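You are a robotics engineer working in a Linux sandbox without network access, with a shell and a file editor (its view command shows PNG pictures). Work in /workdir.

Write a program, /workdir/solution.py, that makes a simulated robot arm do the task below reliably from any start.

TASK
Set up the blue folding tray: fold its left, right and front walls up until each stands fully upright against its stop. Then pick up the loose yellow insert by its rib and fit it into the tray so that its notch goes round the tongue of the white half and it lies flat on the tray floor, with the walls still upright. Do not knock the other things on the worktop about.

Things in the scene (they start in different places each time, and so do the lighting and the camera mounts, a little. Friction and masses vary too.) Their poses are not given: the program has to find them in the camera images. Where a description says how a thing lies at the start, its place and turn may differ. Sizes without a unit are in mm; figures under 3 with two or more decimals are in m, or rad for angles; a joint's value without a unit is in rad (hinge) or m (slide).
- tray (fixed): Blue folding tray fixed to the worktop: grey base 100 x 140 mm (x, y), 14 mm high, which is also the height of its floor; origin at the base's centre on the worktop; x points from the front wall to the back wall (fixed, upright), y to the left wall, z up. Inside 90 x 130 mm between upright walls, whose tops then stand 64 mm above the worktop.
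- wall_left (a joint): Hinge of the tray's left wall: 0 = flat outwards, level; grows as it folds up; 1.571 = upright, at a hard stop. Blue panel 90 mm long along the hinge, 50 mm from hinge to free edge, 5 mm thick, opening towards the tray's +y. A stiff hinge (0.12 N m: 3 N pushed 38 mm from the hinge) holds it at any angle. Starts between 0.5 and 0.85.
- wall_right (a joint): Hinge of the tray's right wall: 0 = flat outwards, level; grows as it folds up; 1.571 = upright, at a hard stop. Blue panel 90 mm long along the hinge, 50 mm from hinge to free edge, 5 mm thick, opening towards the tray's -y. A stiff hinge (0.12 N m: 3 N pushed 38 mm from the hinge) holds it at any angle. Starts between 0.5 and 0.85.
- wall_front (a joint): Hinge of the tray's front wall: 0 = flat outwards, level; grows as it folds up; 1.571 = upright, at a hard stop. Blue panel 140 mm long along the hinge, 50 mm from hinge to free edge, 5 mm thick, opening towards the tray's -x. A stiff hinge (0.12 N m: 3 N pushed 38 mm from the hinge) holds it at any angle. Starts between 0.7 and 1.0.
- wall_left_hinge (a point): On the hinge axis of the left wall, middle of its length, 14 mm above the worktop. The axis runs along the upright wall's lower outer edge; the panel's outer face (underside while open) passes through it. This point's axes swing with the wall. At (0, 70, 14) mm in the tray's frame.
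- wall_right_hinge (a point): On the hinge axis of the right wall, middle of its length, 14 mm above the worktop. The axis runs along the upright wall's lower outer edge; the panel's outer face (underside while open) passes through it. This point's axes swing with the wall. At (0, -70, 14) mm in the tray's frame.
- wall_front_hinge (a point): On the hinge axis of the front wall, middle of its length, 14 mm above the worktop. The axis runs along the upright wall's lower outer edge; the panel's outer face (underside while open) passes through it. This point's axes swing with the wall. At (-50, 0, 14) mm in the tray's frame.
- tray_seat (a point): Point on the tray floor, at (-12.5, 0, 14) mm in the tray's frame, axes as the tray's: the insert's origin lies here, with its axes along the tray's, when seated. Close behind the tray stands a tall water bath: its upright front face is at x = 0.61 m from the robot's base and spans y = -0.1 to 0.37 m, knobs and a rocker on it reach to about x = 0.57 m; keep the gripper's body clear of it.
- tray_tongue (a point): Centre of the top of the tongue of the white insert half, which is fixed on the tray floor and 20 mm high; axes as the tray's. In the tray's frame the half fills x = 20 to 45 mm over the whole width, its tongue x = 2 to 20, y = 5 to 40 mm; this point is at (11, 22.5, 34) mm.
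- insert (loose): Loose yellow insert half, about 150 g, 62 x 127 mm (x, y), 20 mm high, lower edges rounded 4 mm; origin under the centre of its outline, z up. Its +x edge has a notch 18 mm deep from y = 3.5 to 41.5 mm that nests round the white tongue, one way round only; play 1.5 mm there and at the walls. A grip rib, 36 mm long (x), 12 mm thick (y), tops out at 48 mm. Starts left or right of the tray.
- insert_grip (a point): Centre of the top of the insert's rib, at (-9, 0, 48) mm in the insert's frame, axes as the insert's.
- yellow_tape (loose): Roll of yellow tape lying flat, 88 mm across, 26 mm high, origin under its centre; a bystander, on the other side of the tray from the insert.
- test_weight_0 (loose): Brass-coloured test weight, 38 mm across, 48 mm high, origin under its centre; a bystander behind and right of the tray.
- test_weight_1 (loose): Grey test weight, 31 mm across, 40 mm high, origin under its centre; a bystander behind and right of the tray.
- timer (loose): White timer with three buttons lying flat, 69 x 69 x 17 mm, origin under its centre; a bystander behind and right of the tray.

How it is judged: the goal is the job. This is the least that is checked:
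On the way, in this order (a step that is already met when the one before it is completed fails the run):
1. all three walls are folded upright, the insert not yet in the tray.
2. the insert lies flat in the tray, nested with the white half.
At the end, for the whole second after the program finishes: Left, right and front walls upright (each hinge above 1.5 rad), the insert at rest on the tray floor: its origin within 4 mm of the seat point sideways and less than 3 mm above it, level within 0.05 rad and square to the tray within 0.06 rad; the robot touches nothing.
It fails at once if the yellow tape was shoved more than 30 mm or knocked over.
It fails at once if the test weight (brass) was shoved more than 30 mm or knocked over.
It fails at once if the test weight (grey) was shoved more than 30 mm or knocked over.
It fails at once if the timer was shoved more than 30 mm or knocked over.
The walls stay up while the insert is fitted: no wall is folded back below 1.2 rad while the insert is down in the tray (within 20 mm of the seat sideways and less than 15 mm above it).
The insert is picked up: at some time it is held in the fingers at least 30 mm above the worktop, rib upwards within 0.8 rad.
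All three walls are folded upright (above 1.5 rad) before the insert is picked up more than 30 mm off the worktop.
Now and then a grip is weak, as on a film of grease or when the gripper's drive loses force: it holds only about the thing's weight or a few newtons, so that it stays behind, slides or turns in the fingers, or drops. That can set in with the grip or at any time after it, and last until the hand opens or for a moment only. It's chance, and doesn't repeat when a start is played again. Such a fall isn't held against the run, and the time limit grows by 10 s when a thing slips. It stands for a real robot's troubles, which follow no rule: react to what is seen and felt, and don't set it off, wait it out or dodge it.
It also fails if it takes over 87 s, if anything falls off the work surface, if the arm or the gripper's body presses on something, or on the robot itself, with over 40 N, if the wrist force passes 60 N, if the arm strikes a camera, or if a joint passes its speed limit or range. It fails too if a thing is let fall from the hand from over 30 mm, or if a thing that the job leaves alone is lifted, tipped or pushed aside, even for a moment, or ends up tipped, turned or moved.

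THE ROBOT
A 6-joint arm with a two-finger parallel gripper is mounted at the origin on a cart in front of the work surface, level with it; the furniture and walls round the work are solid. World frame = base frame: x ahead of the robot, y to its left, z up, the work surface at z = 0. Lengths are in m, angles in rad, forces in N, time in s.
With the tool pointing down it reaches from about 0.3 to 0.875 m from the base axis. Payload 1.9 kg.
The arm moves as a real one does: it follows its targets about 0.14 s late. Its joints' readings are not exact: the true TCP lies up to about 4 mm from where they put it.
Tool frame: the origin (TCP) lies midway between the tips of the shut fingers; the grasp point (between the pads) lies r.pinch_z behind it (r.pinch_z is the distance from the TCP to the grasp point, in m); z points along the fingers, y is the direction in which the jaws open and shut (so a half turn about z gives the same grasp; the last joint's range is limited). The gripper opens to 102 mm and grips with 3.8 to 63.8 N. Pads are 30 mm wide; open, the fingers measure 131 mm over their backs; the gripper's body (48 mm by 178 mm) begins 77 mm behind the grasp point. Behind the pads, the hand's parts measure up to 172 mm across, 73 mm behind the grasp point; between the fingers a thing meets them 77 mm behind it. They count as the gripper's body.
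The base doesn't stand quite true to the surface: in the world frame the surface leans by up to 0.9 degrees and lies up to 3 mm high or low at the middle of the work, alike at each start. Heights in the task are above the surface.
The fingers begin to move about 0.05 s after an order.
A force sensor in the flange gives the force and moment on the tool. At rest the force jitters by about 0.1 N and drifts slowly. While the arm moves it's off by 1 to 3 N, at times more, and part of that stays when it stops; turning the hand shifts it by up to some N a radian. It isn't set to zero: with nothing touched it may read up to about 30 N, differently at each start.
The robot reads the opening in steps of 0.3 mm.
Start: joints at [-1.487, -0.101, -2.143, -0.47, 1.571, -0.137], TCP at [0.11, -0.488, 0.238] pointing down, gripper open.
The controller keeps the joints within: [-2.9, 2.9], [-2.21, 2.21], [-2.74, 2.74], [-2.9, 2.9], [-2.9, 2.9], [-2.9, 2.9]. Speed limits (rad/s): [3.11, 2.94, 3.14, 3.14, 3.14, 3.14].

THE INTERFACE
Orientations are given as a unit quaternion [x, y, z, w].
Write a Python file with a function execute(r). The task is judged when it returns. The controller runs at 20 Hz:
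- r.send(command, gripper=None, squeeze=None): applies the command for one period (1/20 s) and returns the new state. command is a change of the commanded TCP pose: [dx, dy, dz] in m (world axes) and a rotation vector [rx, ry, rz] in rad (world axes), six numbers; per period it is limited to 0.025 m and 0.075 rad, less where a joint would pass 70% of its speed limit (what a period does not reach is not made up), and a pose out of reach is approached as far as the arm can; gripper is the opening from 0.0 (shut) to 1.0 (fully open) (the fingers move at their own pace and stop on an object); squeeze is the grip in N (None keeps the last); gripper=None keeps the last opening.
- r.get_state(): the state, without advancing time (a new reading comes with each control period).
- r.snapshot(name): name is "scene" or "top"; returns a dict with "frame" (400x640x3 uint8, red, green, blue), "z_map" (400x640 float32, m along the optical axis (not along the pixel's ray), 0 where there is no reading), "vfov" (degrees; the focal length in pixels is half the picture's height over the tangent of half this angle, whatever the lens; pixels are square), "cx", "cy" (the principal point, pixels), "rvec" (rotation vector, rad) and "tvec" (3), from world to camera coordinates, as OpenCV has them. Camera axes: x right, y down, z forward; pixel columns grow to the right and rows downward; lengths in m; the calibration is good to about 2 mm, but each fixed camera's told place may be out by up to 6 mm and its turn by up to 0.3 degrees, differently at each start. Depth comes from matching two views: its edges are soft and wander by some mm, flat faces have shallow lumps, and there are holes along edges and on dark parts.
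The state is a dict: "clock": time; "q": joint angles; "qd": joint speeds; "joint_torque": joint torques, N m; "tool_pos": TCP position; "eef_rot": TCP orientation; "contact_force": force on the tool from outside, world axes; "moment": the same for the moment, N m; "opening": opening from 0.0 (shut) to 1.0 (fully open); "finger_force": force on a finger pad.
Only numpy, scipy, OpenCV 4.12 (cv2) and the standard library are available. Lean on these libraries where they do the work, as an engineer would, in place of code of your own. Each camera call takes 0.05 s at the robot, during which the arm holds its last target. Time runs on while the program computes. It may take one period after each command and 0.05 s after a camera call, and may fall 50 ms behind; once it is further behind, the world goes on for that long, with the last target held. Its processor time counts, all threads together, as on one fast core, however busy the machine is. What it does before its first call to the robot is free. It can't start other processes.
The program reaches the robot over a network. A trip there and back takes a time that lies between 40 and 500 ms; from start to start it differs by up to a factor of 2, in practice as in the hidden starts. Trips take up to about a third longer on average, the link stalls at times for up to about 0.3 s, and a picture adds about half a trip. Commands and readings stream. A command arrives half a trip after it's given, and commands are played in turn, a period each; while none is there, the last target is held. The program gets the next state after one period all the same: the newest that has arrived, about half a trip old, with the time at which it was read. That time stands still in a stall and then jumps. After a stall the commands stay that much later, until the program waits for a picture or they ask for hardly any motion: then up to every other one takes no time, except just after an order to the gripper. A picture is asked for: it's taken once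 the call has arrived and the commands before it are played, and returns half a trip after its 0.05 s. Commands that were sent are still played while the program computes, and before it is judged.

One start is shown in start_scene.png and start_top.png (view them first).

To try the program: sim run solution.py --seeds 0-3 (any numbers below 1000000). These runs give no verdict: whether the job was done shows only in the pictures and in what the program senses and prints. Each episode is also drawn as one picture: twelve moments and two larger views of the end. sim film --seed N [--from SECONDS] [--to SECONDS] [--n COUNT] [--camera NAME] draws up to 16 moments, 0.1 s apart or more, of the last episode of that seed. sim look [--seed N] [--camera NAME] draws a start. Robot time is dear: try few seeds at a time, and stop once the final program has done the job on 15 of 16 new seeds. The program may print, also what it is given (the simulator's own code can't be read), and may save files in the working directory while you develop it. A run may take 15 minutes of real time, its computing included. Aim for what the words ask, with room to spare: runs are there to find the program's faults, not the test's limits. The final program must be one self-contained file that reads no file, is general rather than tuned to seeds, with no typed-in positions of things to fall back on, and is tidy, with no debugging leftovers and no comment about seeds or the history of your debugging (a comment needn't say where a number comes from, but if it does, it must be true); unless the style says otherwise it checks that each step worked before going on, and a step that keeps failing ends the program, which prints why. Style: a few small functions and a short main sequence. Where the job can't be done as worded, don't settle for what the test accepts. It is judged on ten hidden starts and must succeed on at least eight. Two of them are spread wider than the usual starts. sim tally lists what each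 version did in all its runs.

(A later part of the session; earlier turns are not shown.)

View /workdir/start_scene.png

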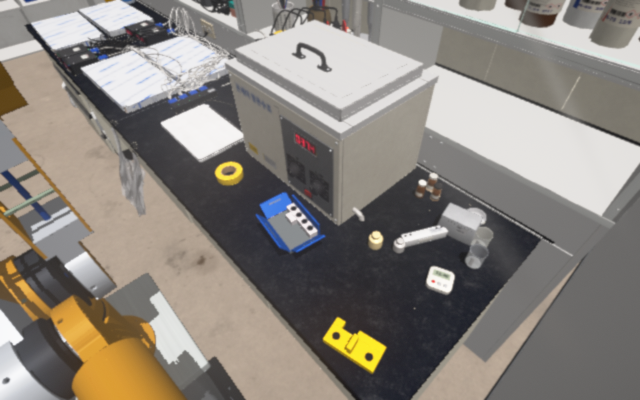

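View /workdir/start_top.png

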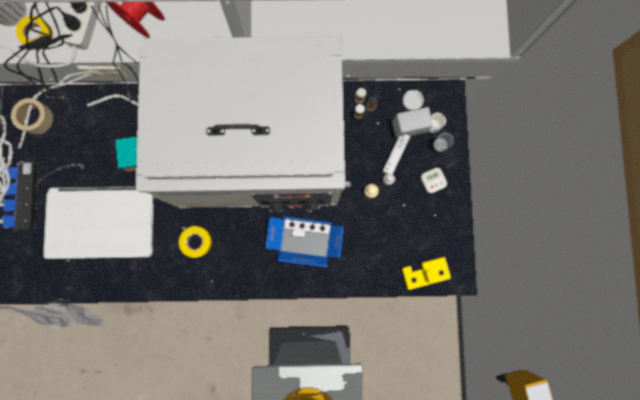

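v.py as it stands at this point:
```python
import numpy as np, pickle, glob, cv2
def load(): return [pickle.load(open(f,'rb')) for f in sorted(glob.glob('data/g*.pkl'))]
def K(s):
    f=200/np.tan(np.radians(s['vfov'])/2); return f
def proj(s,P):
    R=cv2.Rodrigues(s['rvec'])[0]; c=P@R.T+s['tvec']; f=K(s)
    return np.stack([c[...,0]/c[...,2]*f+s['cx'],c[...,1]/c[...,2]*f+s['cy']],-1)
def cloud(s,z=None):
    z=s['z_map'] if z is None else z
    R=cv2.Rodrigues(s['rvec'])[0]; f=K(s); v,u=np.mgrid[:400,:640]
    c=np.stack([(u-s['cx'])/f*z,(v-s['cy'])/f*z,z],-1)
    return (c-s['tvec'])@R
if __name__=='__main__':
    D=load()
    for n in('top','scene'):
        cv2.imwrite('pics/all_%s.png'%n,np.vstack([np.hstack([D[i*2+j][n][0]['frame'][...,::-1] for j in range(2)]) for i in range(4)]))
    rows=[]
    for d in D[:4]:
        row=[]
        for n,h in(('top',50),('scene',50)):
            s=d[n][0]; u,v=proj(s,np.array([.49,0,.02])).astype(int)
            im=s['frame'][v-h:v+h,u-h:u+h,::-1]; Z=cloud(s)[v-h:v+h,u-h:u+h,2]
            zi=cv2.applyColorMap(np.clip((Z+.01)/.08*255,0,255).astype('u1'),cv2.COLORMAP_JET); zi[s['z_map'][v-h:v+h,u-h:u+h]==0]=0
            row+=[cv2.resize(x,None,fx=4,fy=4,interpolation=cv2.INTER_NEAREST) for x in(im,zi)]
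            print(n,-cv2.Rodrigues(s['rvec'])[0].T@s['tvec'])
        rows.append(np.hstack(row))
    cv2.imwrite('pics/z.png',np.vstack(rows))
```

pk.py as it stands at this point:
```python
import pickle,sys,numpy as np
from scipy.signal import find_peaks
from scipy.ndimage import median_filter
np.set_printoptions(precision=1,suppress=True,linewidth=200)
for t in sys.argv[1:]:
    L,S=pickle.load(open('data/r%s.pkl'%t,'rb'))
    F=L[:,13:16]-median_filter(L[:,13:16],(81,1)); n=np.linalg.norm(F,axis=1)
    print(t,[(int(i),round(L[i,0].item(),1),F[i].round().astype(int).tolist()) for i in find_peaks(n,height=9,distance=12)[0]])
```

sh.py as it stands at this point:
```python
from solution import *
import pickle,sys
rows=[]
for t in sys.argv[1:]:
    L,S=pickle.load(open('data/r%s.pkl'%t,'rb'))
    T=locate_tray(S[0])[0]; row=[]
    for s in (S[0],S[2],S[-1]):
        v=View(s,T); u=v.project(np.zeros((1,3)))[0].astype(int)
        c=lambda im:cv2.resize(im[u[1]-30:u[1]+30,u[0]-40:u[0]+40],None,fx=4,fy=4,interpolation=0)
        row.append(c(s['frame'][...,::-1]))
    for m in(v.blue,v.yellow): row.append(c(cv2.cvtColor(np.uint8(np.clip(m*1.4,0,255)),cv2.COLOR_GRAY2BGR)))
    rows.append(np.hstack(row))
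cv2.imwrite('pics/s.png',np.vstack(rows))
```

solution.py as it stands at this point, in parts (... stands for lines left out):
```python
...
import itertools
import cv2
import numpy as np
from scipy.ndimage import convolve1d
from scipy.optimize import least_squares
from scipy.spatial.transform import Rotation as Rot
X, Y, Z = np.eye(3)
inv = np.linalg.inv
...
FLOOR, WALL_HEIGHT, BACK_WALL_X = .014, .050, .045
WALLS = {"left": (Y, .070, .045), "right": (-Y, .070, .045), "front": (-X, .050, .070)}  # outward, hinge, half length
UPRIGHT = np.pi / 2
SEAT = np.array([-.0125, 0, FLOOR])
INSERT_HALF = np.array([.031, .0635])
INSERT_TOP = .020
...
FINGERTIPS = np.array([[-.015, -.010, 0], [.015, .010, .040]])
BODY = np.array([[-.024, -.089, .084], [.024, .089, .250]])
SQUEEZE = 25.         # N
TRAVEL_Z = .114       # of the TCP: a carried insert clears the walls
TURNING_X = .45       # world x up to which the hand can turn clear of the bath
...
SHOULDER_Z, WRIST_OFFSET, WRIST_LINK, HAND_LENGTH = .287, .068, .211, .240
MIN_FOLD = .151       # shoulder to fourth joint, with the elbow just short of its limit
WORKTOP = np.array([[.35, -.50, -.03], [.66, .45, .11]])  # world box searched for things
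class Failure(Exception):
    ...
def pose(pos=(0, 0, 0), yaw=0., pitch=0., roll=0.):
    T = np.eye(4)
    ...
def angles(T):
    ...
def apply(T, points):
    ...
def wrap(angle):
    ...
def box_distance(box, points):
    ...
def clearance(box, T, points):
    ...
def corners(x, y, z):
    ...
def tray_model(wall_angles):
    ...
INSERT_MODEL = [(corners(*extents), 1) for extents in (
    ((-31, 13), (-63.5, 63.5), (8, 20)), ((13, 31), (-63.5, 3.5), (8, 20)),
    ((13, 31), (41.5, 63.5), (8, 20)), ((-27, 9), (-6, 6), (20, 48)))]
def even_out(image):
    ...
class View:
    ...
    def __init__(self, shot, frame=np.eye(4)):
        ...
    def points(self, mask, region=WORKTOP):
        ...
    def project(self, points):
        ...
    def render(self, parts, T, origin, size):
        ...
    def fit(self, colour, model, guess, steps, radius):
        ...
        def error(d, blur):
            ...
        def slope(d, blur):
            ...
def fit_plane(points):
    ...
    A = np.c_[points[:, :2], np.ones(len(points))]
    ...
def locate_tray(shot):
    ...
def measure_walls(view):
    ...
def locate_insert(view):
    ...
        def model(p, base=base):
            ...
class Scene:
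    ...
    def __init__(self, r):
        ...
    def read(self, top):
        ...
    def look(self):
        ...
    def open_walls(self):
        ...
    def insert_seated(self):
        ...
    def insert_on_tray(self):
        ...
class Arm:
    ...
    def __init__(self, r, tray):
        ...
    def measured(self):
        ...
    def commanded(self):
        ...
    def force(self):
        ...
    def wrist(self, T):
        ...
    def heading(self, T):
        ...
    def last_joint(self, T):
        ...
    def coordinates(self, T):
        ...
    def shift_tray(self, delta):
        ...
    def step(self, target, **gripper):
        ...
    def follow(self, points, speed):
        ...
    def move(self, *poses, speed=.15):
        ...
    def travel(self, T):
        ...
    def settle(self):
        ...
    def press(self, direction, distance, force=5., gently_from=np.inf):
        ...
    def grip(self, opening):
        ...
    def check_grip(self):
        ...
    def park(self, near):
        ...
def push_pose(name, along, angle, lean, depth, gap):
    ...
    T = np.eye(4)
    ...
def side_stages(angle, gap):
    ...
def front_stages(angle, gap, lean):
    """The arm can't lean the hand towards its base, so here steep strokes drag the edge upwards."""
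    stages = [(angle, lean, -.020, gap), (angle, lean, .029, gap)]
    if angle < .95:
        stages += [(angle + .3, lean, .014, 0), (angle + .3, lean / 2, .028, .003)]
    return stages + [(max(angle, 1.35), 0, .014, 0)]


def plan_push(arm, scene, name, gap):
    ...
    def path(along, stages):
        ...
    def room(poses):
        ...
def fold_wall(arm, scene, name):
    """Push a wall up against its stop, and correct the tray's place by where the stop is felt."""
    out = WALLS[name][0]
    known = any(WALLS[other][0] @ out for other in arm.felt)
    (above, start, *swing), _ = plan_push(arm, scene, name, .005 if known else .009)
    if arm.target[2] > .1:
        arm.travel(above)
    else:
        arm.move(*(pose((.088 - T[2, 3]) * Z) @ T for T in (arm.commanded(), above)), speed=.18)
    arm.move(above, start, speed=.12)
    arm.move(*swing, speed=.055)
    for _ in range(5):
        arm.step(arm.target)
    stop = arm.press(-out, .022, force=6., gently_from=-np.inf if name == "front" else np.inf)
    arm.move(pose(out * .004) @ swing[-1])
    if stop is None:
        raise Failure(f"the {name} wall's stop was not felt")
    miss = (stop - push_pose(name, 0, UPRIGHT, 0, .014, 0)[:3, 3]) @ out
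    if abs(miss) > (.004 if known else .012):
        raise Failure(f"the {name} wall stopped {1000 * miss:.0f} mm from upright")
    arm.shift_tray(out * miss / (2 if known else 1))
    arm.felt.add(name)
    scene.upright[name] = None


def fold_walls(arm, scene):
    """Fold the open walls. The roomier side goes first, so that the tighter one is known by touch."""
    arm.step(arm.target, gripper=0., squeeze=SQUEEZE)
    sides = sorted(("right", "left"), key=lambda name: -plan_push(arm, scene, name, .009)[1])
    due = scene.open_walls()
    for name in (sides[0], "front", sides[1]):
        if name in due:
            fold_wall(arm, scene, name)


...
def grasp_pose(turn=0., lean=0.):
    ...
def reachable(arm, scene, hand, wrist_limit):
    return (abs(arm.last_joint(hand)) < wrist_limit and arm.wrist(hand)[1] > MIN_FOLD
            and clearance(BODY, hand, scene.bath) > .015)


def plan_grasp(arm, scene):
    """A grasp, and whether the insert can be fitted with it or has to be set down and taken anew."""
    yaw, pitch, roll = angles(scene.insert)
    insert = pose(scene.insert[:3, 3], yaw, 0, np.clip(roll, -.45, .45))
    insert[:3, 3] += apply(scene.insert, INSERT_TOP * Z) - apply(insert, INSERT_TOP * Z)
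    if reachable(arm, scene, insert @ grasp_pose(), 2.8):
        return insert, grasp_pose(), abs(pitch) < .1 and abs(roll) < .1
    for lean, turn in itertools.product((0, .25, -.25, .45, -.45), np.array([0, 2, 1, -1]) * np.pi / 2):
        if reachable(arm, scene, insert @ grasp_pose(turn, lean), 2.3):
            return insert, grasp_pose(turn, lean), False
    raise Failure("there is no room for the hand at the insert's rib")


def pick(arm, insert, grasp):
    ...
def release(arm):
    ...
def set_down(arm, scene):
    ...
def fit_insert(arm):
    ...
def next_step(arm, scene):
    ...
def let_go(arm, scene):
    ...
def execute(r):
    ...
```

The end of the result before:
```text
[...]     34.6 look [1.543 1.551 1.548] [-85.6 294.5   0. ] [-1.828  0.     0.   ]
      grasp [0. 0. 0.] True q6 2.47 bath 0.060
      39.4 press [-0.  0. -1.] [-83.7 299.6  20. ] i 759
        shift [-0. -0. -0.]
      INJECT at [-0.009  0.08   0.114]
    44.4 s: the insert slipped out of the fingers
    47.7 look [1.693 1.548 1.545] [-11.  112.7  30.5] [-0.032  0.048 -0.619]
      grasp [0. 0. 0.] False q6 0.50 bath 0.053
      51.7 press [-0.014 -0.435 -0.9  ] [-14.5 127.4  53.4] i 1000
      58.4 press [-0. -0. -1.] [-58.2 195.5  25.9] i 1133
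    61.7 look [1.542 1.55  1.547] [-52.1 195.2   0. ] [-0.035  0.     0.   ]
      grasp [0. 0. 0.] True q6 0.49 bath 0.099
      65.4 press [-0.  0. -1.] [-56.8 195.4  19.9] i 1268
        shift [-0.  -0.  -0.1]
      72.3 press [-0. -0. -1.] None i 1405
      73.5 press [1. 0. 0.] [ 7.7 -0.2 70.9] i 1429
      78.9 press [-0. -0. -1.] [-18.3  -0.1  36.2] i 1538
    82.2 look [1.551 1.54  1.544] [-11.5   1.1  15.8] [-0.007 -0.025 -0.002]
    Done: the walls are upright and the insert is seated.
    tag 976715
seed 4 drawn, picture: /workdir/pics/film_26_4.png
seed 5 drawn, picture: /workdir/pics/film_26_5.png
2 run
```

```bash
cd /workdir; cat solution.py hook.py > dev.py; sim run dev.py --seeds 47,10,11,32,39,15 | grep -v -e 'None i' -e drawn
```

```text
seed 47: ran (42.89 s, 0.44 s of it while the program computed)
  peaks (forces smoothed over 0.04 s; joint_speed as a share of its limit): {'wrist_N': 23.7, 'joint_speed': 0.35}
  printed:
    0.6 look [0.644 0.697 0.774] [ 85.4 482.1   0. ] [0.312 0.    0.   ]
      6.3 press [0. 1. 0.] [-20.3 -84.5  50.5] i 113
        shift [-0.  -4.5 -0. ]
      11.8 press [1. 0. 0.] [-68.3  -0.4  50.3] i 224
        shift [-3.3 -0.  -0. ]
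      16.8 press [-0. -1. -0.] [-19.9  79.8  50.1] i 324
        shift [-0.  -0.1 -0. ]
    19.7 look [1.533 1.529 1.525] [ 85.4 482.1   0. ] [0.312 0.    0.   ]
      grasp [0. 0. 0.] True q6 0.05 bath 0.100
      23.7 press [-0. -0. -1.] [ 81.3 480.7  20.8] i 454
        shift [0.  0.  0.8]
      32.7 press [1. 0. 0.] [ 5.6 -0.3 70.9] i 634
      37.7 press [-0. -0. -1.] [-20.7  -0.3  36.2] i 735
    41.5 look [1.531 1.527 1.529] [-12.7  -0.9  16.4] [ 0.    -0.009  0.016]
    Done: the walls are upright and the insert is seated.
    tag 926834
seed 10: ran (60.89 s, 0.52 s of it while the program computed)
  peaks (forces smoothed over 0.04 s; joint_speed as a share of its limit): {'wrist_N': 26.69, 'joint_speed': 0.54}
  printed:
    0.6 look [0.84  0.782 0.912] [124.5 428.7   0. ] [-2.764  0.     0.   ]
      6.0 press [0. 1. 0.] [-19.9 -85.   50.8] i 109
        shift [-0. -5. -0.]
      11.8 press [1. 0. 0.] [-67.5  -0.2  50.2] i 224
        shift [-2.5 -0.  -0. ]
      16.5 press [-0. -1. -0.] [-19.8  79.8  50.1] i 318
        shift [-0.  -0.1 -0. ]
    19.4 look [1.543 1.548 1.548] [124.5 428.7   0. ] [-2.765  0.     0.   ]
      grasp [3.142 0.    0.   ] False q6 -0.16 bath 0.059
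      23.5 press [-0.  0. -1.] [129.5 430.5  17.8] i 453
        shift [-0.  -0.  -2.2]
      31.1 press [-0. -0. -1.] [127.2 438.4  22.4] i 604
    34.6 look [1.543 1.55  1.547] [125.4 437.3   0. ] [-2.269  0.     0.   ]
      grasp [0. 0. 0.] True q6 2.50 bath 0.040
      40.9 press [-0.  0. -1.] [128.9 441.   19.9] i 794
      50.9 press [1. 0. 0.] [11.3 -0.2 70.8] i 995
      55.7 press [-0. -0. -1.] [-14.9  -0.4  38.6] i 1091
    59.5 look [1.536 1.558 1.561] [-13.3  -1.4  14.4] [ 0.     0.032 -0.034]
    Done: the walls are upright and the insert is seated.
    tag 993581
seed 11: ran (49.24 s, 0.45 s of it while the program computed)
  peaks (forces smoothed over 0.04 s; joint_speed as a share of its limit): {'wrist_N': 24.97, 'joint_speed': 0.41}
  printed:
    0.6 look [0.749 0.717 0.798] [ -33.5 -418.4    0. ] [-2.954  0.     0.   ]
      6.9 press [0. 1. 0.] [-20.2 -83.3  50.3] i 126
        shift [-0.  -3.3 -0. ]
      14.1 press [1. 0. 0.] [-58.8  -0.1  50.2] i 269
        shift [6.2 0.  0. ]
      18.8 press [-0. -1. -0.] [-20.   79.9  50.3] i 364
        shift [-0. -0. -0.]
    22.1 look [1.537 1.542 1.549] [ -33.5 -418.4    0. ] [-2.955  0.     0.   ]
      grasp [0. 0. 0.] True q6 2.11 bath 0.170
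      27.9 press [-0.  0. -1.] [ -27.9 -418.3   22.1] i 540
        shift [0.  0.  2.1]
      39.0 press [1. 0. 0.] [ 8.3 -0.1 70.7] i 763
      44.1 press [-0. -0. -1.] [-17.9  -0.4  36.2] i 865
    47.9 look [1.539 1.53  1.525] [-12.9  -0.1  13.4] [0.007 0.089 0.005]
    Done: the walls are upright and the insert is seated.
    tag 964473
seed 32: ran (45.18 s, 0.53 s of it while the program computed)
  peaks (forces smoothed over 0.04 s; joint_speed as a share of its limit): {'wrist_N': 33.55, 'joint_speed': 0.47}
  printed:
    0.6 look [0.794 0.559 0.715] [ 122.9 -384.3    0. ] [0.719 0.    0.   ]
      7.0 press [0. 1. 0.] [-19.6 -86.4  50.7] i 129
        shift [-0.  -6.4 -0. ]
      13.3 press [1. 0. 0.] [-62.   -0.1  50.2] i 254
        shift [3. 0. 0.]
      17.9 press [-0. -1. -0.] [-20.7  79.8  49.9] i 347
        shift [-0.  -0.1 -0. ]
    21.8 look [1.54  1.545 1.528] [ 122.9 -384.3    0. ] [0.718 0.    0.   ]
      grasp [0. 0. 0.] True q6 -1.15 bath 0.100
      26.2 press [-0. -0. -1.] [ 119.5 -387.9   18.6] i 507
        shift [-0.  -0.  -1.4]
      35.4 press [1. 0. 0.] [ 9.5 -0.2 71. ] i 691
      39.8 press [-0. -0. -1.] [-16.7   0.   36.1] i 779
    43.9 look [1.542 1.501 1.527] [-13.1   1.8  14.9] [-0.005  0.048  0.025]
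    Done: the walls are upright and the insert is seated.
    tag 986994
seed 39: ran (55.52 s, 0.53 s of it while the program computed)
  peaks (forces smoothed over 0.04 s; joint_speed as a share of its limit): {'wrist_N': 33.28, 'joint_speed': 0.39}
  printed:
    0.6 look [0.615 0.787 0.833] [ 81.9 262.    0. ] [1.673 0.    0.   ]
      6.7 press [0. 1. 0.] [-20.2 -83.2  50.2] i 122
        shift [-0.  -3.2 -0. ]
      11.6 press [1. 0. 0.] [-71.8  -0.2  50.4] i 220
        shift [-6.8 -0.  -0. ]
      16.5 press [-0. -1. -0.] [-19.8  80.2  50.4] i 319
        shift [0.  0.1 0. ]
    19.2 look [1.532 1.53  1.534] [ 81.9 262.    0. ] [1.673 0.    0.   ]
      grasp [-1.571  0.     0.   ] False q6 0.12 bath 0.021
      22.6 press [-0. -0. -1.] [ 83.4 253.1  26.2] i 437
        shift [0.  0.  6.2]
      29.3 press [-0. -0. -1.] [ 18.4 265.9  22.5] i 570
    32.6 look [1.533 1.53  1.534] [ 19.8 275.9   0. ] [1.672 0.    0.   ]
      grasp [0. 0. 0.] True q6 -1.40 bath 0.039
      37.2 press [-0. -0. -1.] [ 20.5 270.7  20.2] i 723
        shift [0.  0.  0.2]
      46.1 press [1. 0. 0.] [ 8.9 -0.2 71.2] i 901
      50.9 press [-0. -0. -1.] [-17.3  -0.3  35.6] i 996
    54.2 look [1.533 1.527 1.526] [-12.2   0.4  15.4] [ 0.002 -0.011  0.006]
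    Done: the walls are upright and the insert is seated.
    tag 961919
seed 15: ran (46.23 s, 0.57 s of it while the program computed)
  peaks (forces smoothed over 0.04 s; joint_speed as a share of its limit): {'wrist_N': 38.39, 'joint_speed': 0.31}
  printed:
    0.8 look [0.716 0.62  0.869] [  60.3 -401.8    0. ] [-0.02  0.    0.  ]
      7.3 press [0. 1. 0.] [-19.6 -84.2  50.6] i 132
        shift [-0.  -4.2 -0. ]
      13.6 press [1. 0. 0.] [-63.9  -0.1  50.2] i 257
        shift [1.1 0.  0. ]
      18.4 press [-0. -1. -0.] [-35.6  80.1  49.9] i 353
        shift [0. 0. 0.]
    21.9 look [1.544 1.558 1.54 ] [  60.3 -401.9    0. ] [-0.021  0.     0.   ]
      grasp [0. 0. 0.] True q6 -0.48 bath 0.186
      25.8 press [-0.  0. -1.] [  56.1 -402.3   22.9] i 495
        shift [0.  0.  2.9]
      35.1 press [1. 0. 0.] [ 9.3 -0.2 71.2] i 681
      41.1 press [-0. -0. -1.] [-17.   -0.1  35. ] i 800
    44.9 look [1.549 1.526 1.541] [-12.6   1.3  12.6] [-0.001  0.052 -0.   ]
    Done: the walls are upright and the insert is seated.
    tag 942478
6 run
```

```bash
cd /workdir; python3 - <<'E'
exec(open('ed.py').read())
rep("and clearance(BODY, hand, scene.bath) > .015)","and all(clearance(BODY, pose(lift * Z) @ hand, scene.bath) > .018 for lift in (0, .04)))")
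rep(".005 if known else .009",".005 if known else .011"); rep("plan_push(arm, scene, name, .009)","plan_push(arm, scene, name, .011)")
rep("(angle, lean, .029, gap)","(angle, lean, .031, gap)")
rep("""    stop = arm.press(-out, .022, force=6., gently_from=-np.inf if name == "front" else np.inf)""","""    stiff = name == "front"  # the arm gives least along its reach
    stop = arm.press(-out, .025, force=6., gently_from=-np.inf if stiff else np.inf)""")
rep("(.004 if known else .012)","(.004 if known else .013)")
save()
E
cat > t7.py <<'E'
from solution import *
from v import load
import time
d=load()[5]
class R:
    snapshot=lambda s,n:d[n][0]
    get_state=lambda s:d['s']
s=Scene(R()); a=Arm(R(),s.tray); mx=0
for y in(.19,.25,.35):
  for x in(.39,.5,.52,.535,.55):
    row=''
    for yaw in np.arange(-3.1,3.1,.2):
        s.insert=pose(apply(inv(s.tray),np.array([x,y,0]))*(1,1,0),yaw); t=time.process_time()
        try: i,g,f=plan_grasp(a,s); row+='.' if f else 'r' if abs(angles(g)[1])<.01 else 'l' if abs(angles(g)[1])<.3 else 'L'
        except Failure: row+='X'
        mx=max(mx,time.process_time()-t)
    print(x,y,row)
print(mx)
E
OMP_NUM_THREADS=1 python3 t7.py; python3 pk.py 926834 993581 964473 986994 961919 942478 959840 976715
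cat > df.py <<'E'
import pickle,sys,cv2,numpy as np
rows=[]
for t in sys.argv[1:]:
    L,S=pickle.load(open('data/r%s.pkl'%t,'rb'))
    a,b=S[0]['frame'][150:310,120:500,::-1],S[-1]['frame'][150:310,120:500,::-1]
    rows.append(np.hstack([b,cv2.convertScaleAbs(cv2.absdiff(a,b),alpha=3)]))
if len(rows)%2: rows.append(rows[0]*0)
cv2.imwrite('pics/s.png',np.vstack([np.hstack(rows[i:i+2]) for i in range(0,len(rows),2)]))
E
python3 df.py 926834 993581 964473 986994 961919 942478 959840 976715 945067 931394 946157 1097
```

View /workdir/pics/s.png

```text
0.39 0.19 rrr............................
0.5 0.19 rrr..rr.................rr.....
0.52 0.19 rllLlrrrrrrl......llrrrrrlLll..
0.535 0.19 llLXLlrrrllLll...lLLllrrlLXLll.
0.55 0.19 lLXXXLlrlLXXLll.lLXXLlllLXXXXLl
0.39 0.25 rrrr...........................
0.5 0.25 rrrr.rrrrr............r.rrr....
0.52 0.25 rrrllrrrrrrr.......lrrrrrrlll..
0.535 0.25 rrlLLlrrrrllll....lLlrrrrllXLl.
0.55 0.25 rlLXXLlrrlLLLl...lLXLllrrlLXXLl
0.39 0.35 .rrrr..........................
0.5 0.35 .rrr.rrrrr............rrrr.....
0.52 0.35 .rrlrrrrrrr........rrrrrrrll...
0.535 0.35 .rlllrrrrrll......llrrrrrlll...
0.55 0.35 .lLllrrrrllll....lLllrrrllLll..
0.01003274300000001
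926834 [(114, 6.4, [7, -17, -13]), (225, 11.9, [-17, 3, 16]), (326, 17.0, [-8, 16, 14]), (455, 23.7, [-4, -2, 17]), (635, 32.8, [-12, 1, 2]), (737, 37.9, [-2, 2, 9])]
993581 [(110, 6.1, [10, -20, -15]), (226, 11.9, [-15, 5, 16]), (320, 16.6, [-7, 17, 14]), (454, 23.6, [-4, -1, 16]), (605, 31.2, [-4, 0, 14]), (796, 41.0, [-5, -1, 18]), (996, 51.0, [-13, -1, 2]), (1093, 55.9, [-1, 2, 10])]
964473 [(127, 7.0, [7, -15, -11]), (197, 10.5, [-11, 1, 13]), (270, 14.2, [-17, 1, 16]), (366, 18.9, [-3, 9, 6]), (541, 28.0, [-2, 2, 11]), (764, 39.1, [-12, 0, 2]), (866, 44.2, [-2, 0, 11])]
986994 [(130, 7.1, [-5, -13, 7]), (202, 10.7, [-17, -2, 21]), (255, 13.4, [-21, -4, 24]), (348, 18.0, [6, 14, -13]), (509, 26.3, [-2, 1, 9]), (692, 35.5, [-10, 0, 1]), (780, 39.9, [-3, 0, 11])]
961919 [(124, 6.8, [4, -12, -7]), (221, 11.7, [-25, 2, 23]), (320, 16.6, [-1, 14, 4]), (438, 22.7, [-3, 0, 11]), (571, 29.4, [-3, -1, 13]), (724, 37.3, [-4, -1, 16]), (902, 46.2, [-9, -1, 2]), (997, 51.0, [-4, 1, 15])]
942478 [(136, 7.6, [-5, -15, 10]), (260, 13.8, [-25, -5, 27]), (355, 18.6, [5, 14, -11]), (498, 26.0, [-4, 2, 13]), (802, 41.2, [-3, -1, 12])]
959840 [(127, 7.1, [5, -13, -6]), (197, 10.6, [-13, 1, 17]), (271, 14.3, [-24, 1, 25]), (366, 19.1, [-5, 10, 8]), (510, 26.6, [-4, 3, 14]), (772, 40.0, [-5, -3, 13]), (904, 46.7, [-2, 3, 11]), (1041, 53.9, [-7, 5, 23]), (1209, 62.3, [-12, 0, 3]), (1322, 67.9, [-6, 1, 17])]
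976715 [(129, 7.3, [-4, -13, 2]), (248, 13.2, [-24, -2, 25]), (341, 17.9, [3, 12, -6]), (464, 24.3, [-3, -2, 11]), (596, 30.9, [-3, -2, 13]), (760, 39.5, [-5, -3, 17]), (1001, 51.8, [-4, 4, 11]), (1134, 58.5, [-3, -3, 15]), (1269, 65.5, [-5, -3, 17]), (1430, 73.6, [-12, 0, 3]), (1539, 79.0, [-6, -1, 16])]
```

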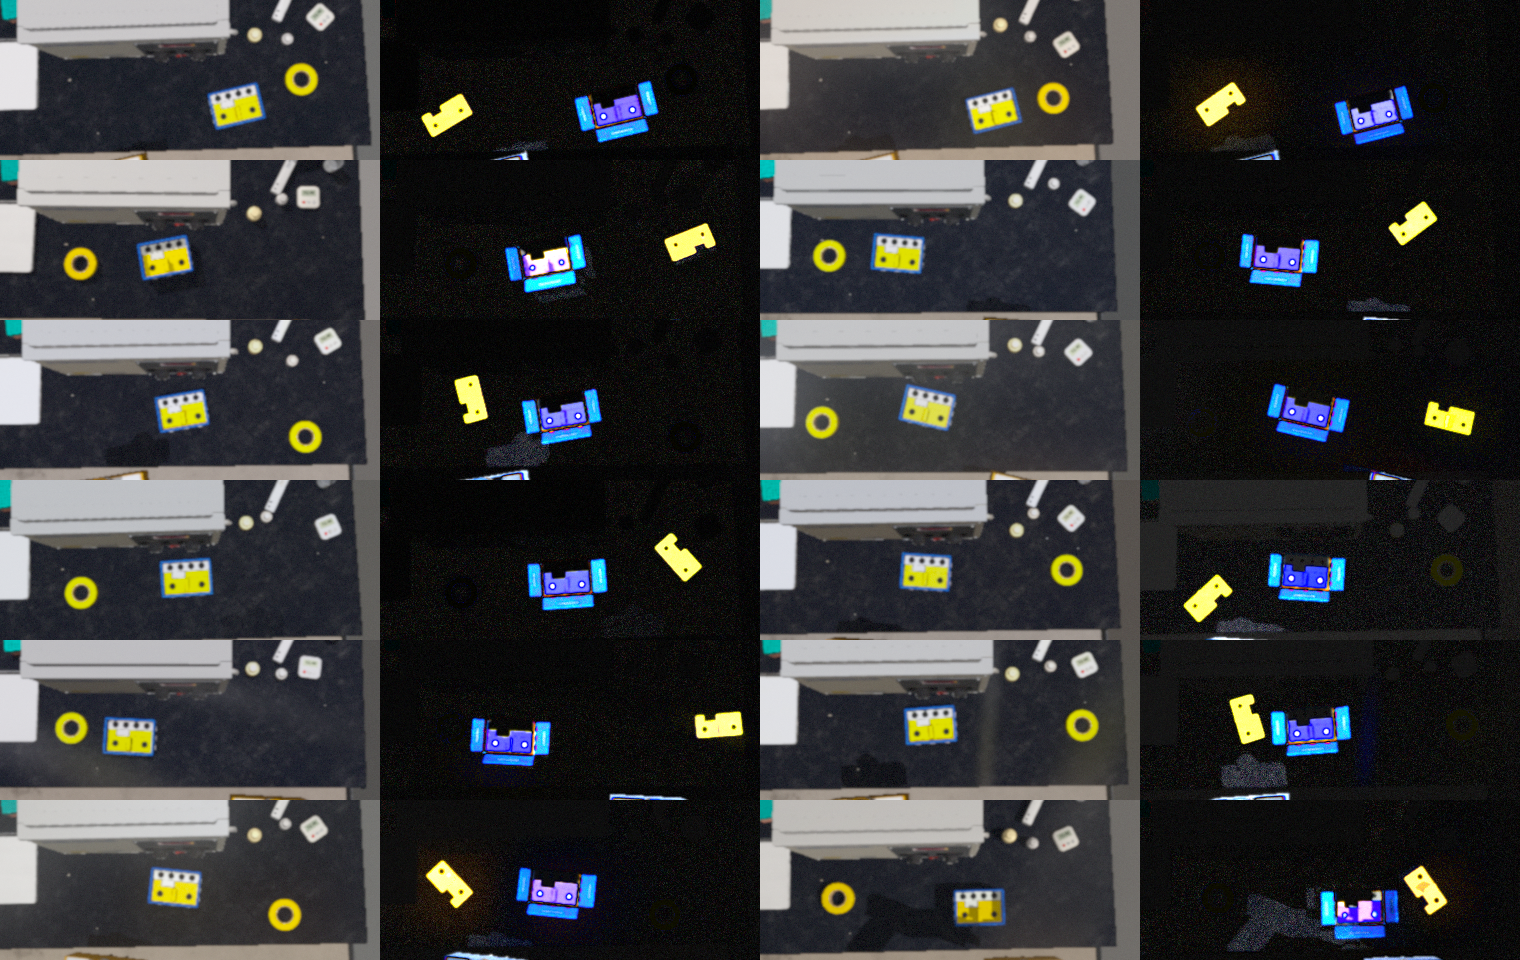

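```bash
cd /workdir; python3 - <<'E'
exec(open('ed.py').read())
rep("(angle + .3, lean / 2, .028, .003)]","(angle + .3, lean / 2, .033, .008)]")
rep("(max(angle, 1.35), 0, .014, 0)]","(max(angle, 1.35), 0, .013, 0)]")
rep("(0, .25, -.25, .45, -.45)","(0, .25, -.25, .45, -.45, .6, -.6)")
save()
E
OMP_NUM_THREADS=1 python3 t7.py | grep X; cat solution.py hook.py > dev.py; sim run dev.py --seeds 32,11 | grep -e seed -e peak -e Done -e 'Gave' -e ' s:'; python3 pk.py 986994 964473; sed -n '195,560p' solution.py
```

```text
0.55 0.19 lLLXLLlrlLLXLll.lLLLLlllLLXXLLl
0.55 0.25 rlLLLLlrrlLLLl...lLLLllrrlLXLLl
seed 32: ran (46.19 s, 0.51 s of it while the program computed)
  peaks (forces smoothed over 0.04 s; joint_speed as a share of its limit): {'wrist_N': 32.74, 'joint_speed': 0.47}
    Done: the walls are upright and the insert is seated.
seed 11: ran (50.41 s, 0.37 s of it while the program computed)
  peaks (forces smoothed over 0.04 s; joint_speed as a share of its limit): {'wrist_N': 24.41, 'joint_speed': 0.41}
    Done: the walls are upright and the insert is seated.
seed 11 drawn, picture: /workdir/pics/film_34_11.png
seed 32 drawn, picture: /workdir/pics/film_34_32.png
986994 [(134, 7.3, [-5, -9, 8]), (207, 11.0, [-9, -1, 10]), (273, 14.3, [-21, -4, 23]), (366, 18.9, [6, 13, -11]), (526, 27.2, [-4, 1, 13]), (702, 36.0, [-11, 0, 1]), (801, 41.0, [-3, 0, 14])]
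964473 [(132, 7.2, [7, -15, -11]), (203, 10.7, [-6, -1, 7]), (285, 14.8, [-16, 1, 16]), (383, 19.7, [-6, 13, 9]), (584, 30.1, [-2, 3, 13]), (795, 40.6, [-11, 0, 2])]
    inner = cv2.erode(mask, np.ones((5, 5), np.uint8)) > 0
    found = []
    for label in (k for k in range(1, count) if stats[k, cv2.CC_STAT_AREA] > 250):
        points, _ = view.points((labels == label) & inner)
        if len(points) < 100:
            continue
        centre = points.mean(axis=0)
        base = pose(centre) @ fit_plane(points - centre) @ pose(-INSERT_TOP * Z)
        if base[2, 3] < .008 and base[2, 2] > np.cos(.2):
            base = pose(base[:3, 3] * (1, 1, 0))
        across = np.linalg.svd(points[:, :2] - centre[:2], full_matrices=False)[2][1]

        def model(p, base=base):
            return INSERT_MODEL, base @ pose((p[0], p[1], 0), p[2])

        for yaw in np.arctan2(across[1], across[0]) + np.array([0, np.pi]):
            p, misfit = view.fit(view.yellow * (cv2.dilate(np.uint8(labels == label), None, iterations=2) > 0),
                                 model, np.array([0, 0, yaw]), np.array([.001, .001, .02]), .09)
            found.append((misfit, model(p)[1]))
    misfit, insert = min(found, key=lambda f: f[0], default=(1, None))
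    if misfit > .25:
        raise Failure("the insert is not to be seen with its rib up")
    return insert


class Scene:
    """Where the tray stands and what stands round it, taken before the arm moves."""

    def __init__(self, r):
        self.r = r
        shots = [r.snapshot(name) for name in ("top", "scene")]
        trays, wall_angles = zip(*map(locate_tray, shots))
        self.top_frame = trays[0]
        self.tray = pose(np.mean([T[:3, 3] for T in trays], axis=0), *np.mean([angles(T) for T in trays], axis=0))
        self.walls = dict(zip(WALLS, np.average(wall_angles, axis=0, weights=(1, 2))))
        self.upright = dict.fromkeys(WALLS, np.inf)  # how each wall looked just after its stop was felt
        top, side = map(View, shots, trays)
        self.bath = side.points(side.depth > 0, np.array([[.555, -.15, .07], [.65, .42, .30]]))[0][::2]
        self.read(top)

    def read(self, top):
        self.insert = locate_insert(top)
        self.yellow = top.points(top.yellow > 25)[0]
        things = top.points((top.bright > 80) | (top.yellow > 25), WORKTOP + [[0], [.05]])[0]
        beside = (abs(apply(inv(self.insert), things)[:, :2]) > INSERT_HALF + .012).any(axis=1)
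        self.others = things[beside & (things[:, 2] > .009)]

    def look(self):
        top = View(self.r.snapshot("top"), self.top_frame)
        self.walls = measure_walls(top)
        for name in WALLS:
            if self.upright[name] is None:
                self.upright[name] = np.clip(self.walls[name], 1.46, 1.54)
        self.read(top)

    def open_walls(self):
        return [name for name, angle in self.walls.items() if angle < self.upright[name] - .05]

    def insert_seated(self):
        miss = self.insert[:3, 3] - SEAT
        yaw, pitch, roll = abs(angles(self.insert))
        return np.hypot(*miss[:2]) < .006 and miss[2] < .007 and yaw < .06 and pitch < .18 and roll < .08

    def insert_on_tray(self):
        return self.insert[2, 3] > 0 and np.hypot(*self.insert[:2, 3]) < .14


# ---------------------------------------------------------------- motion

class Arm:
    """Moves the hand in the tray's frame. Targets are kept as [x, y, z, yaw, pitch, roll]."""

    def __init__(self, r, tray):
        self.r, self.tray = r, tray
        self.state = r.get_state()
        self.target = self.coordinates(self.measured())
        self.held = None    # the hand's pose in the insert's frame, while it holds it
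        self.felt = set()   # walls whose stops have corrected self.tray

    def measured(self):
        turn = Rot.from_quat(self.state["eef_rot"]) * Rot.from_rotvec(np.pi * X)
        return inv(self.tray) @ pose(self.state["tool_pos"], *turn.as_euler("ZYX"))

    def commanded(self):
        return pose(self.target[:3], *self.target[3:])

    def force(self):
        return self.state["contact_force"] @ self.tray[:3, :3]

    def wrist(self, T):
        """The first joint's angle, and the distance from the shoulder to the fourth joint."""
        hand = self.tray @ T
        x, y, z = apply(hand, HAND_LENGTH * Z)
        turn = np.arctan2(y, x) - np.arcsin(WRIST_OFFSET / np.hypot(x, y))
        axis = np.array([-np.sin(turn), np.cos(turn), 0])
        link = np.cross(axis, hand[:3, 2])
        joint = (x, y, z - SHOULDER_Z) - WRIST_OFFSET * axis - WRIST_LINK * link / np.linalg.norm(link)
        return turn, np.linalg.norm(joint)

    def heading(self, T):
        """The hand's yaw at which the last joint is in the middle of its range."""
        return self.wrist(T)[0] - angles(self.tray)[0]

    def last_joint(self, T):
        return wrap(self.heading(T) - angles(T)[0])

    def coordinates(self, T):
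        return np.r_[T[:3, 3], self.heading(T) - self.last_joint(T), angles(T)[1:]]

    def shift_tray(self, delta):
        self.tray = self.tray @ pose(delta)
        self.target[:3] -= delta

    def step(self, target, **gripper):
        old = self.tray @ self.commanded()
        self.target = np.array(target)
        new = self.tray @ self.commanded()
        turn = Rot.from_matrix(new[:3, :3] @ old[:3, :3].T).as_rotvec()
        self.state = self.r.send(np.r_[new[:3, 3] - old[:3, 3], turn], **gripper)
        if self.held is not None and self.state["opening"] < .06:
            self.held = None
            raise Failure("the insert slipped out of the fingers")

    def follow(self, points, speed):
        """Run through target coordinates at an even pace, corners and ends rounded off."""
        points = np.array([self.target, *points])
        legs = np.diff(points, axis=0)
        times = np.maximum(np.linalg.norm(legs[:, :3], axis=1) / speed, np.linalg.norm(legs[:, 3:], axis=1) / 1.3)
        times = np.r_[0, np.cumsum(times * 20 + 1e-6)]
        ticks = np.arange(-2, times[-1] + 4)
        path = np.transpose([np.interp(ticks, times, axis) for axis in points.T])
        window = np.hanning(9)[1:-1]
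        for target in convolve1d(path, window / window.sum(), axis=0, mode="nearest"):
            self.step(target)

    def move(self, *poses, speed=.15):
        self.follow([self.coordinates(T) for T in poses], speed)

    def travel(self, T):
        """Rise and go to the place above T, turning the hand only well in front of the bath."""
        ends = np.array([self.target, self.coordinates(T)])
        ends[:, 2] = np.maximum(ends[:, 2], TRAVEL_Z)
        back = ends.copy()
        back[:, :3] -= np.outer((apply(self.tray, ends[:, :3])[:, 0] - TURNING_X).clip(0), self.tray[0, :3])
        self.move(pose((ends[0, 2] - self.target[2]) * Z) @ self.commanded(), speed=.2)
        self.follow([back[0], back[1], ends[1]], .3)

    def settle(self):
        """Wait until the hand has caught up with its target."""
        for _ in range(30):
            self.step(self.target)
            if np.linalg.norm(self.measured()[:3, 3] - self.target[:3]) < .0012 and abs(self.state["qd"]).max() < .04:
                return
        self.target = self.coordinates(self.measured())
        raise Failure("the hand did not reach its target")

    def press(self, direction, distance, force=5., gently_from=np.inf):
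        """Creep along a direction. Returns the TCP position at contact, or None if there was none.

        The target never leads the hand by much, which bounds the force however late the readings are.
        From the distance `gently_from` on it leads by less still.
        """
        start, rest, gone = self.target.copy(), self.force(), 0.
        for _ in range(int(distance / .00015) + 30):
            reached = (self.measured()[:3, 3] - start[:3]) @ direction
            if (rest - self.force()) @ direction > force:
                contact = self.measured()[:3, 3]
                self.step(start + np.r_[direction, 0, 0, 0] * reached)
                return contact
            if reached > distance - .001:
                return None
            lead = .0018 if reached > gently_from else .0033
            gone = np.clip(reached + lead, gone, min(gone + .0008, distance))
            self.step(start + np.r_[direction, 0, 0, 0] * gone)
        raise Failure("the hand is held up by something")

    def grip(self, opening):
        """Order an opening (m) and wait until the fingers have stopped. Returns the opening."""
        widths = []
        while len(widths) < 8 or (np.ptp(widths[-4:]) > .0005 and len(widths) < 40):
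            self.step(self.target, gripper=opening / .102, squeeze=SQUEEZE)
            widths.append(self.state["opening"] * .102)
        return widths[-1]

    def check_grip(self):
        if self.state["finger_force"] < SQUEEZE / 2:
            raise Failure("the grip has gone weak")

    def park(self, near):
        """Draw back out of the top camera's view of the worktop, on the side of a point."""
        y = np.copysign(.19, apply(self.tray, near)[1])
        self.travel(pose(apply(inv(self.tray), np.array([.32, y, TRAVEL_Z]))))
        self.settle()


# ---------------------------------------------------------------- walls

def push_pose(name, along, angle, lean, depth, gap):
    """The shut fingers `gap` outside a wall's free edge and `depth` below it, leaning outwards."""
    out, hinge, _ = WALLS[name]
    T = np.eye(4)
    T[:3, :3] = Rot.from_rotvec(np.cross(Z, out) * lean).as_matrix()
    edge = out * (hinge + WALL_HEIGHT * np.cos(angle)) + Z * (FLOOR + WALL_HEIGHT * np.sin(angle))
    tip = out * (abs(out) @ FINGERTIPS[1] + gap) - Z * depth
    T[:3, 3] = edge + along * abs(np.cross(Z, out)) + T[:3, :3] @ tip
    return T


def side_stages(angle, gap):
    """(angle, lean, depth, gap) for a side wall: leaning fingers don't jam by friction on a low wall."""
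    swing = [(a, depth, 0) for a, depth in ((angle + .35, .010), (angle + .65, .013)) if a < 1.35]
    return [(a, min(.36, UPRIGHT - a), *rest) for a, *rest in [(angle, -.025, gap), (angle, .018, gap), *swing]]


def front_stages(angle, gap, lean):
    """The arm can't lean the hand towards its base, so here steep strokes drag the edge upwards."""
    stages = [(angle, lean, -.020, gap), (angle, lean, .031, gap)]
    if angle < .95:
        stages += [(angle + .3, lean, .014, 0), (angle + .3, lean / 2, .033, .008)]
    return stages + [(max(angle, 1.35), 0, .013, 0)]


def plan_push(arm, scene, name, gap):
    """The poses that swing a wall nearly up, at the place along it with the most room, and that room."""
    angle = min(scene.walls[name], 1.4)

    def path(along, stages):
        return [push_pose(name, along, *stage) for stage in [*stages, (UPRIGHT, 0, .014, gap)]]

    def room(poses):
        return min(.015, clearance(FINGERTIPS, poses[1], scene.yellow),
                   *(clearance(BODY, T, scene.bath) - .008 for T in poses))

    if name == "front":
        paths = [path(along, front_stages(angle, gap, lean)) for lean in (0, -.06, -.12, -.2, -.3) for along in (0, .04, -.04)]
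    else:
        paths = [path(along, side_stages(angle, gap)) for along in (-.02, 0, -.035, -.047, .025, .045)]
    paths = [poses for poses in paths if all(arm.wrist(T)[1] > MIN_FOLD for T in poses)]
    if not paths:
        raise Failure(f"the {name} wall is out of reach")
    best = max(paths, key=room)
    return best, room(best)


def fold_wall(arm, scene, name):
    """Push a wall up against its stop, and correct the tray's place by where the stop is felt."""
    out = WALLS[name][0]
    known = any(WALLS[other][0] @ out for other in arm.felt)
    (above, start, *swing), _ = plan_push(arm, scene, name, .005 if known else .011)
    if arm.target[2] > .1:
        arm.travel(above)
    else:
        arm.move(*(pose((.088 - T[2, 3]) * Z) @ T for T in (arm.commanded(), above)), speed=.18)
    arm.move(above, start, speed=.12)
    arm.move(*swing, speed=.055)
    for _ in range(5):
        arm.step(arm.target)
    stiff = name == "front"  # the arm gives least along its reach
    stop = arm.press(-out, .025, force=6., gently_from=-np.inf if stiff else np.inf)
    arm.move(pose(out * .004) @ swing[-1])
    if stop is None:
        raise Failure(f"the {name} wall's stop was not felt")
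    miss = (stop - push_pose(name, 0, UPRIGHT, 0, .014, 0)[:3, 3]) @ out
    if abs(miss) > (.004 if known else .013):
        raise Failure(f"the {name} wall stopped {1000 * miss:.0f} mm from upright")
    arm.shift_tray(out * miss / (2 if known else 1))
    arm.felt.add(name)
    scene.upright[name] = None


def fold_walls(arm, scene):
    """Fold the open walls. The roomier side goes first, so that the tighter one is known by touch."""
    arm.step(arm.target, gripper=0., squeeze=SQUEEZE)
    sides = sorted(("right", "left"), key=lambda name: -plan_push(arm, scene, name, .011)[1])
    due = scene.open_walls()
    for name in (sides[0], "front", sides[1]):
        if name in due:
            fold_wall(arm, scene, name)


# ---------------------------------------------------------------- insert

def grasp_pose(turn=0., lean=0.):
    """The hand in the insert's frame: on the rib, near the centre of mass, the tips on the plate."""
    x = -.009 if abs(np.sin(turn)) > .5 else -.005
    return pose((x, 0, INSERT_TOP + FINGERTIPS[1, 0] * abs(np.sin(lean))), turn, lean)


def reachable(arm, scene, hand, wrist_limit):
    return (abs(arm.last_joint(hand)) < wrist_limit and arm.wrist(hand)[1] > MIN_FOLD
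            and all(clearance(BODY, pose(lift * Z) @ hand, scene.bath) > .018 for lift in (0, .04)))


def plan_grasp(arm, scene):
    """A grasp, and whether the insert can be fitted with it or has to be set down and taken anew."""
    yaw, pitch, roll = angles(scene.insert)
    insert = pose(scene.insert[:3, 3], yaw, 0, np.clip(roll, -.45, .45))
    insert[:3, 3] += apply(scene.insert, INSERT_TOP * Z) - apply(insert, INSERT_TOP * Z)
    if reachable(arm, scene, insert @ grasp_pose(), 2.8):
        return insert, grasp_pose(), abs(pitch) < .1 and abs(roll) < .1
    for lean, turn in itertools.product((0, .25, -.25, .45, -.45, .6, -.6), np.array([0, 2, 1, -1]) * np.pi / 2):
        if reachable(arm, scene, insert @ grasp_pose(turn, lean), 2.3):
            return insert, grasp_pose(turn, lean), False
    raise Failure("there is no room for the hand at the insert's rib")


def pick(arm, insert, grasp):
    """Feel for the insert's plate with the open fingers, and shut them on the rib just above it."""
    width = .036 if abs(grasp[0, 1]) > .5 else .012
    hand, up = insert @ grasp, insert[:3, 2]
    arm.step(arm.target, gripper=(width + .032) / .102)
    arm.travel(pose(.05 * up) @ hand)
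    arm.move(pose(.05 * up) @ hand, pose((.010 if insert[2, 3] == 0 else .022) * up) @ hand)
    arm.settle()
    plate = arm.press(-up, .040)
    if plate is None:
        raise Failure("the insert was not felt under the fingers")
    if insert[2, 3] == 0 and abs(plate[2] - hand[2, 3]) < .010:
        arm.shift_tray((plate[2] - hand[2, 3]) * Z)
    arm.move(pose(.002 * up) @ arm.commanded())
    opening = arm.grip(0.)
    if abs(opening - width) > .004:
        raise Failure(f"the fingers shut to {1000 * opening:.0f} mm, not on the rib")
    arm.move(pose(.010 * Z) @ arm.commanded())
    arm.check_grip()
    arm.held = pose(.002 * Z) @ grasp


def release(arm):
    """Open the fingers a little and draw them up off the rib."""
    arm.held = None
    arm.grip(min(arm.state["opening"] * .102 + .020, .102))
    arm.move(pose(.04 * Z) @ arm.commanded())


def set_down(arm, scene):
    """Put the held insert on the nearest free piece of worktop, turned so that it can be taken well."""
    now = arm.commanded() @ inv(arm.held)
    spots = [apply(inv(arm.tray), np.array([x, y, 0])) * (1, 1, 0)
             for x in (.43, .455, .48) for y in np.arange(-.40, .39, .02)]
    spots.sort(key=lambda spot: np.linalg.norm(spot - now[:3, 3]))
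    free = (s for s in spots if np.hypot(*s[:2]) > .2 and np.hypot(*(scene.others - s)[:, :2].T).min(initial=1) > .09)
    places = (pose(spot, angles(now)[0] + turn) for spot in free for turn in (0, .5, -.5, 1, -1, 1.5, -1.5))
    place = next((T for T in places if reachable(arm, scene, T @ arm.held, 2.7)
                  and reachable(arm, scene, T @ grasp_pose(), 2.6)), None)
    if place is None:
        raise Failure("there is no free place to set the insert down")
    arm.travel(place @ arm.held)
    arm.move(pose(.028 * Z) @ place @ arm.held)
    arm.settle()
    if arm.press(-Z, .040, force=4.) is None:
        raise Failure("the worktop was not felt under the insert")
    release(arm)


def fit_insert(arm):
    """Lower the insert between the side walls, find the back wall with it, step forward and seat it."""
    at_back = BACK_WALL_X - INSERT_HALF[0]
    entry = pose((at_back - .011, 0, FLOOR + WALL_HEIGHT + .008)) @ arm.held
    over = pose((TRAVEL_Z - entry[2, 3]) * Z) @ entry
    # It crosses a side wall end first: that way it stays rib up if it drops.
    arm.travel(pose(np.copysign(.15, arm.target[1]) * arm.tray[1, :3]) @ over)
    arm.check_grip()
    arm.move(over, entry, speed=.2)
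    arm.settle()
    if arm.press(-Z, .023) is not None:
```

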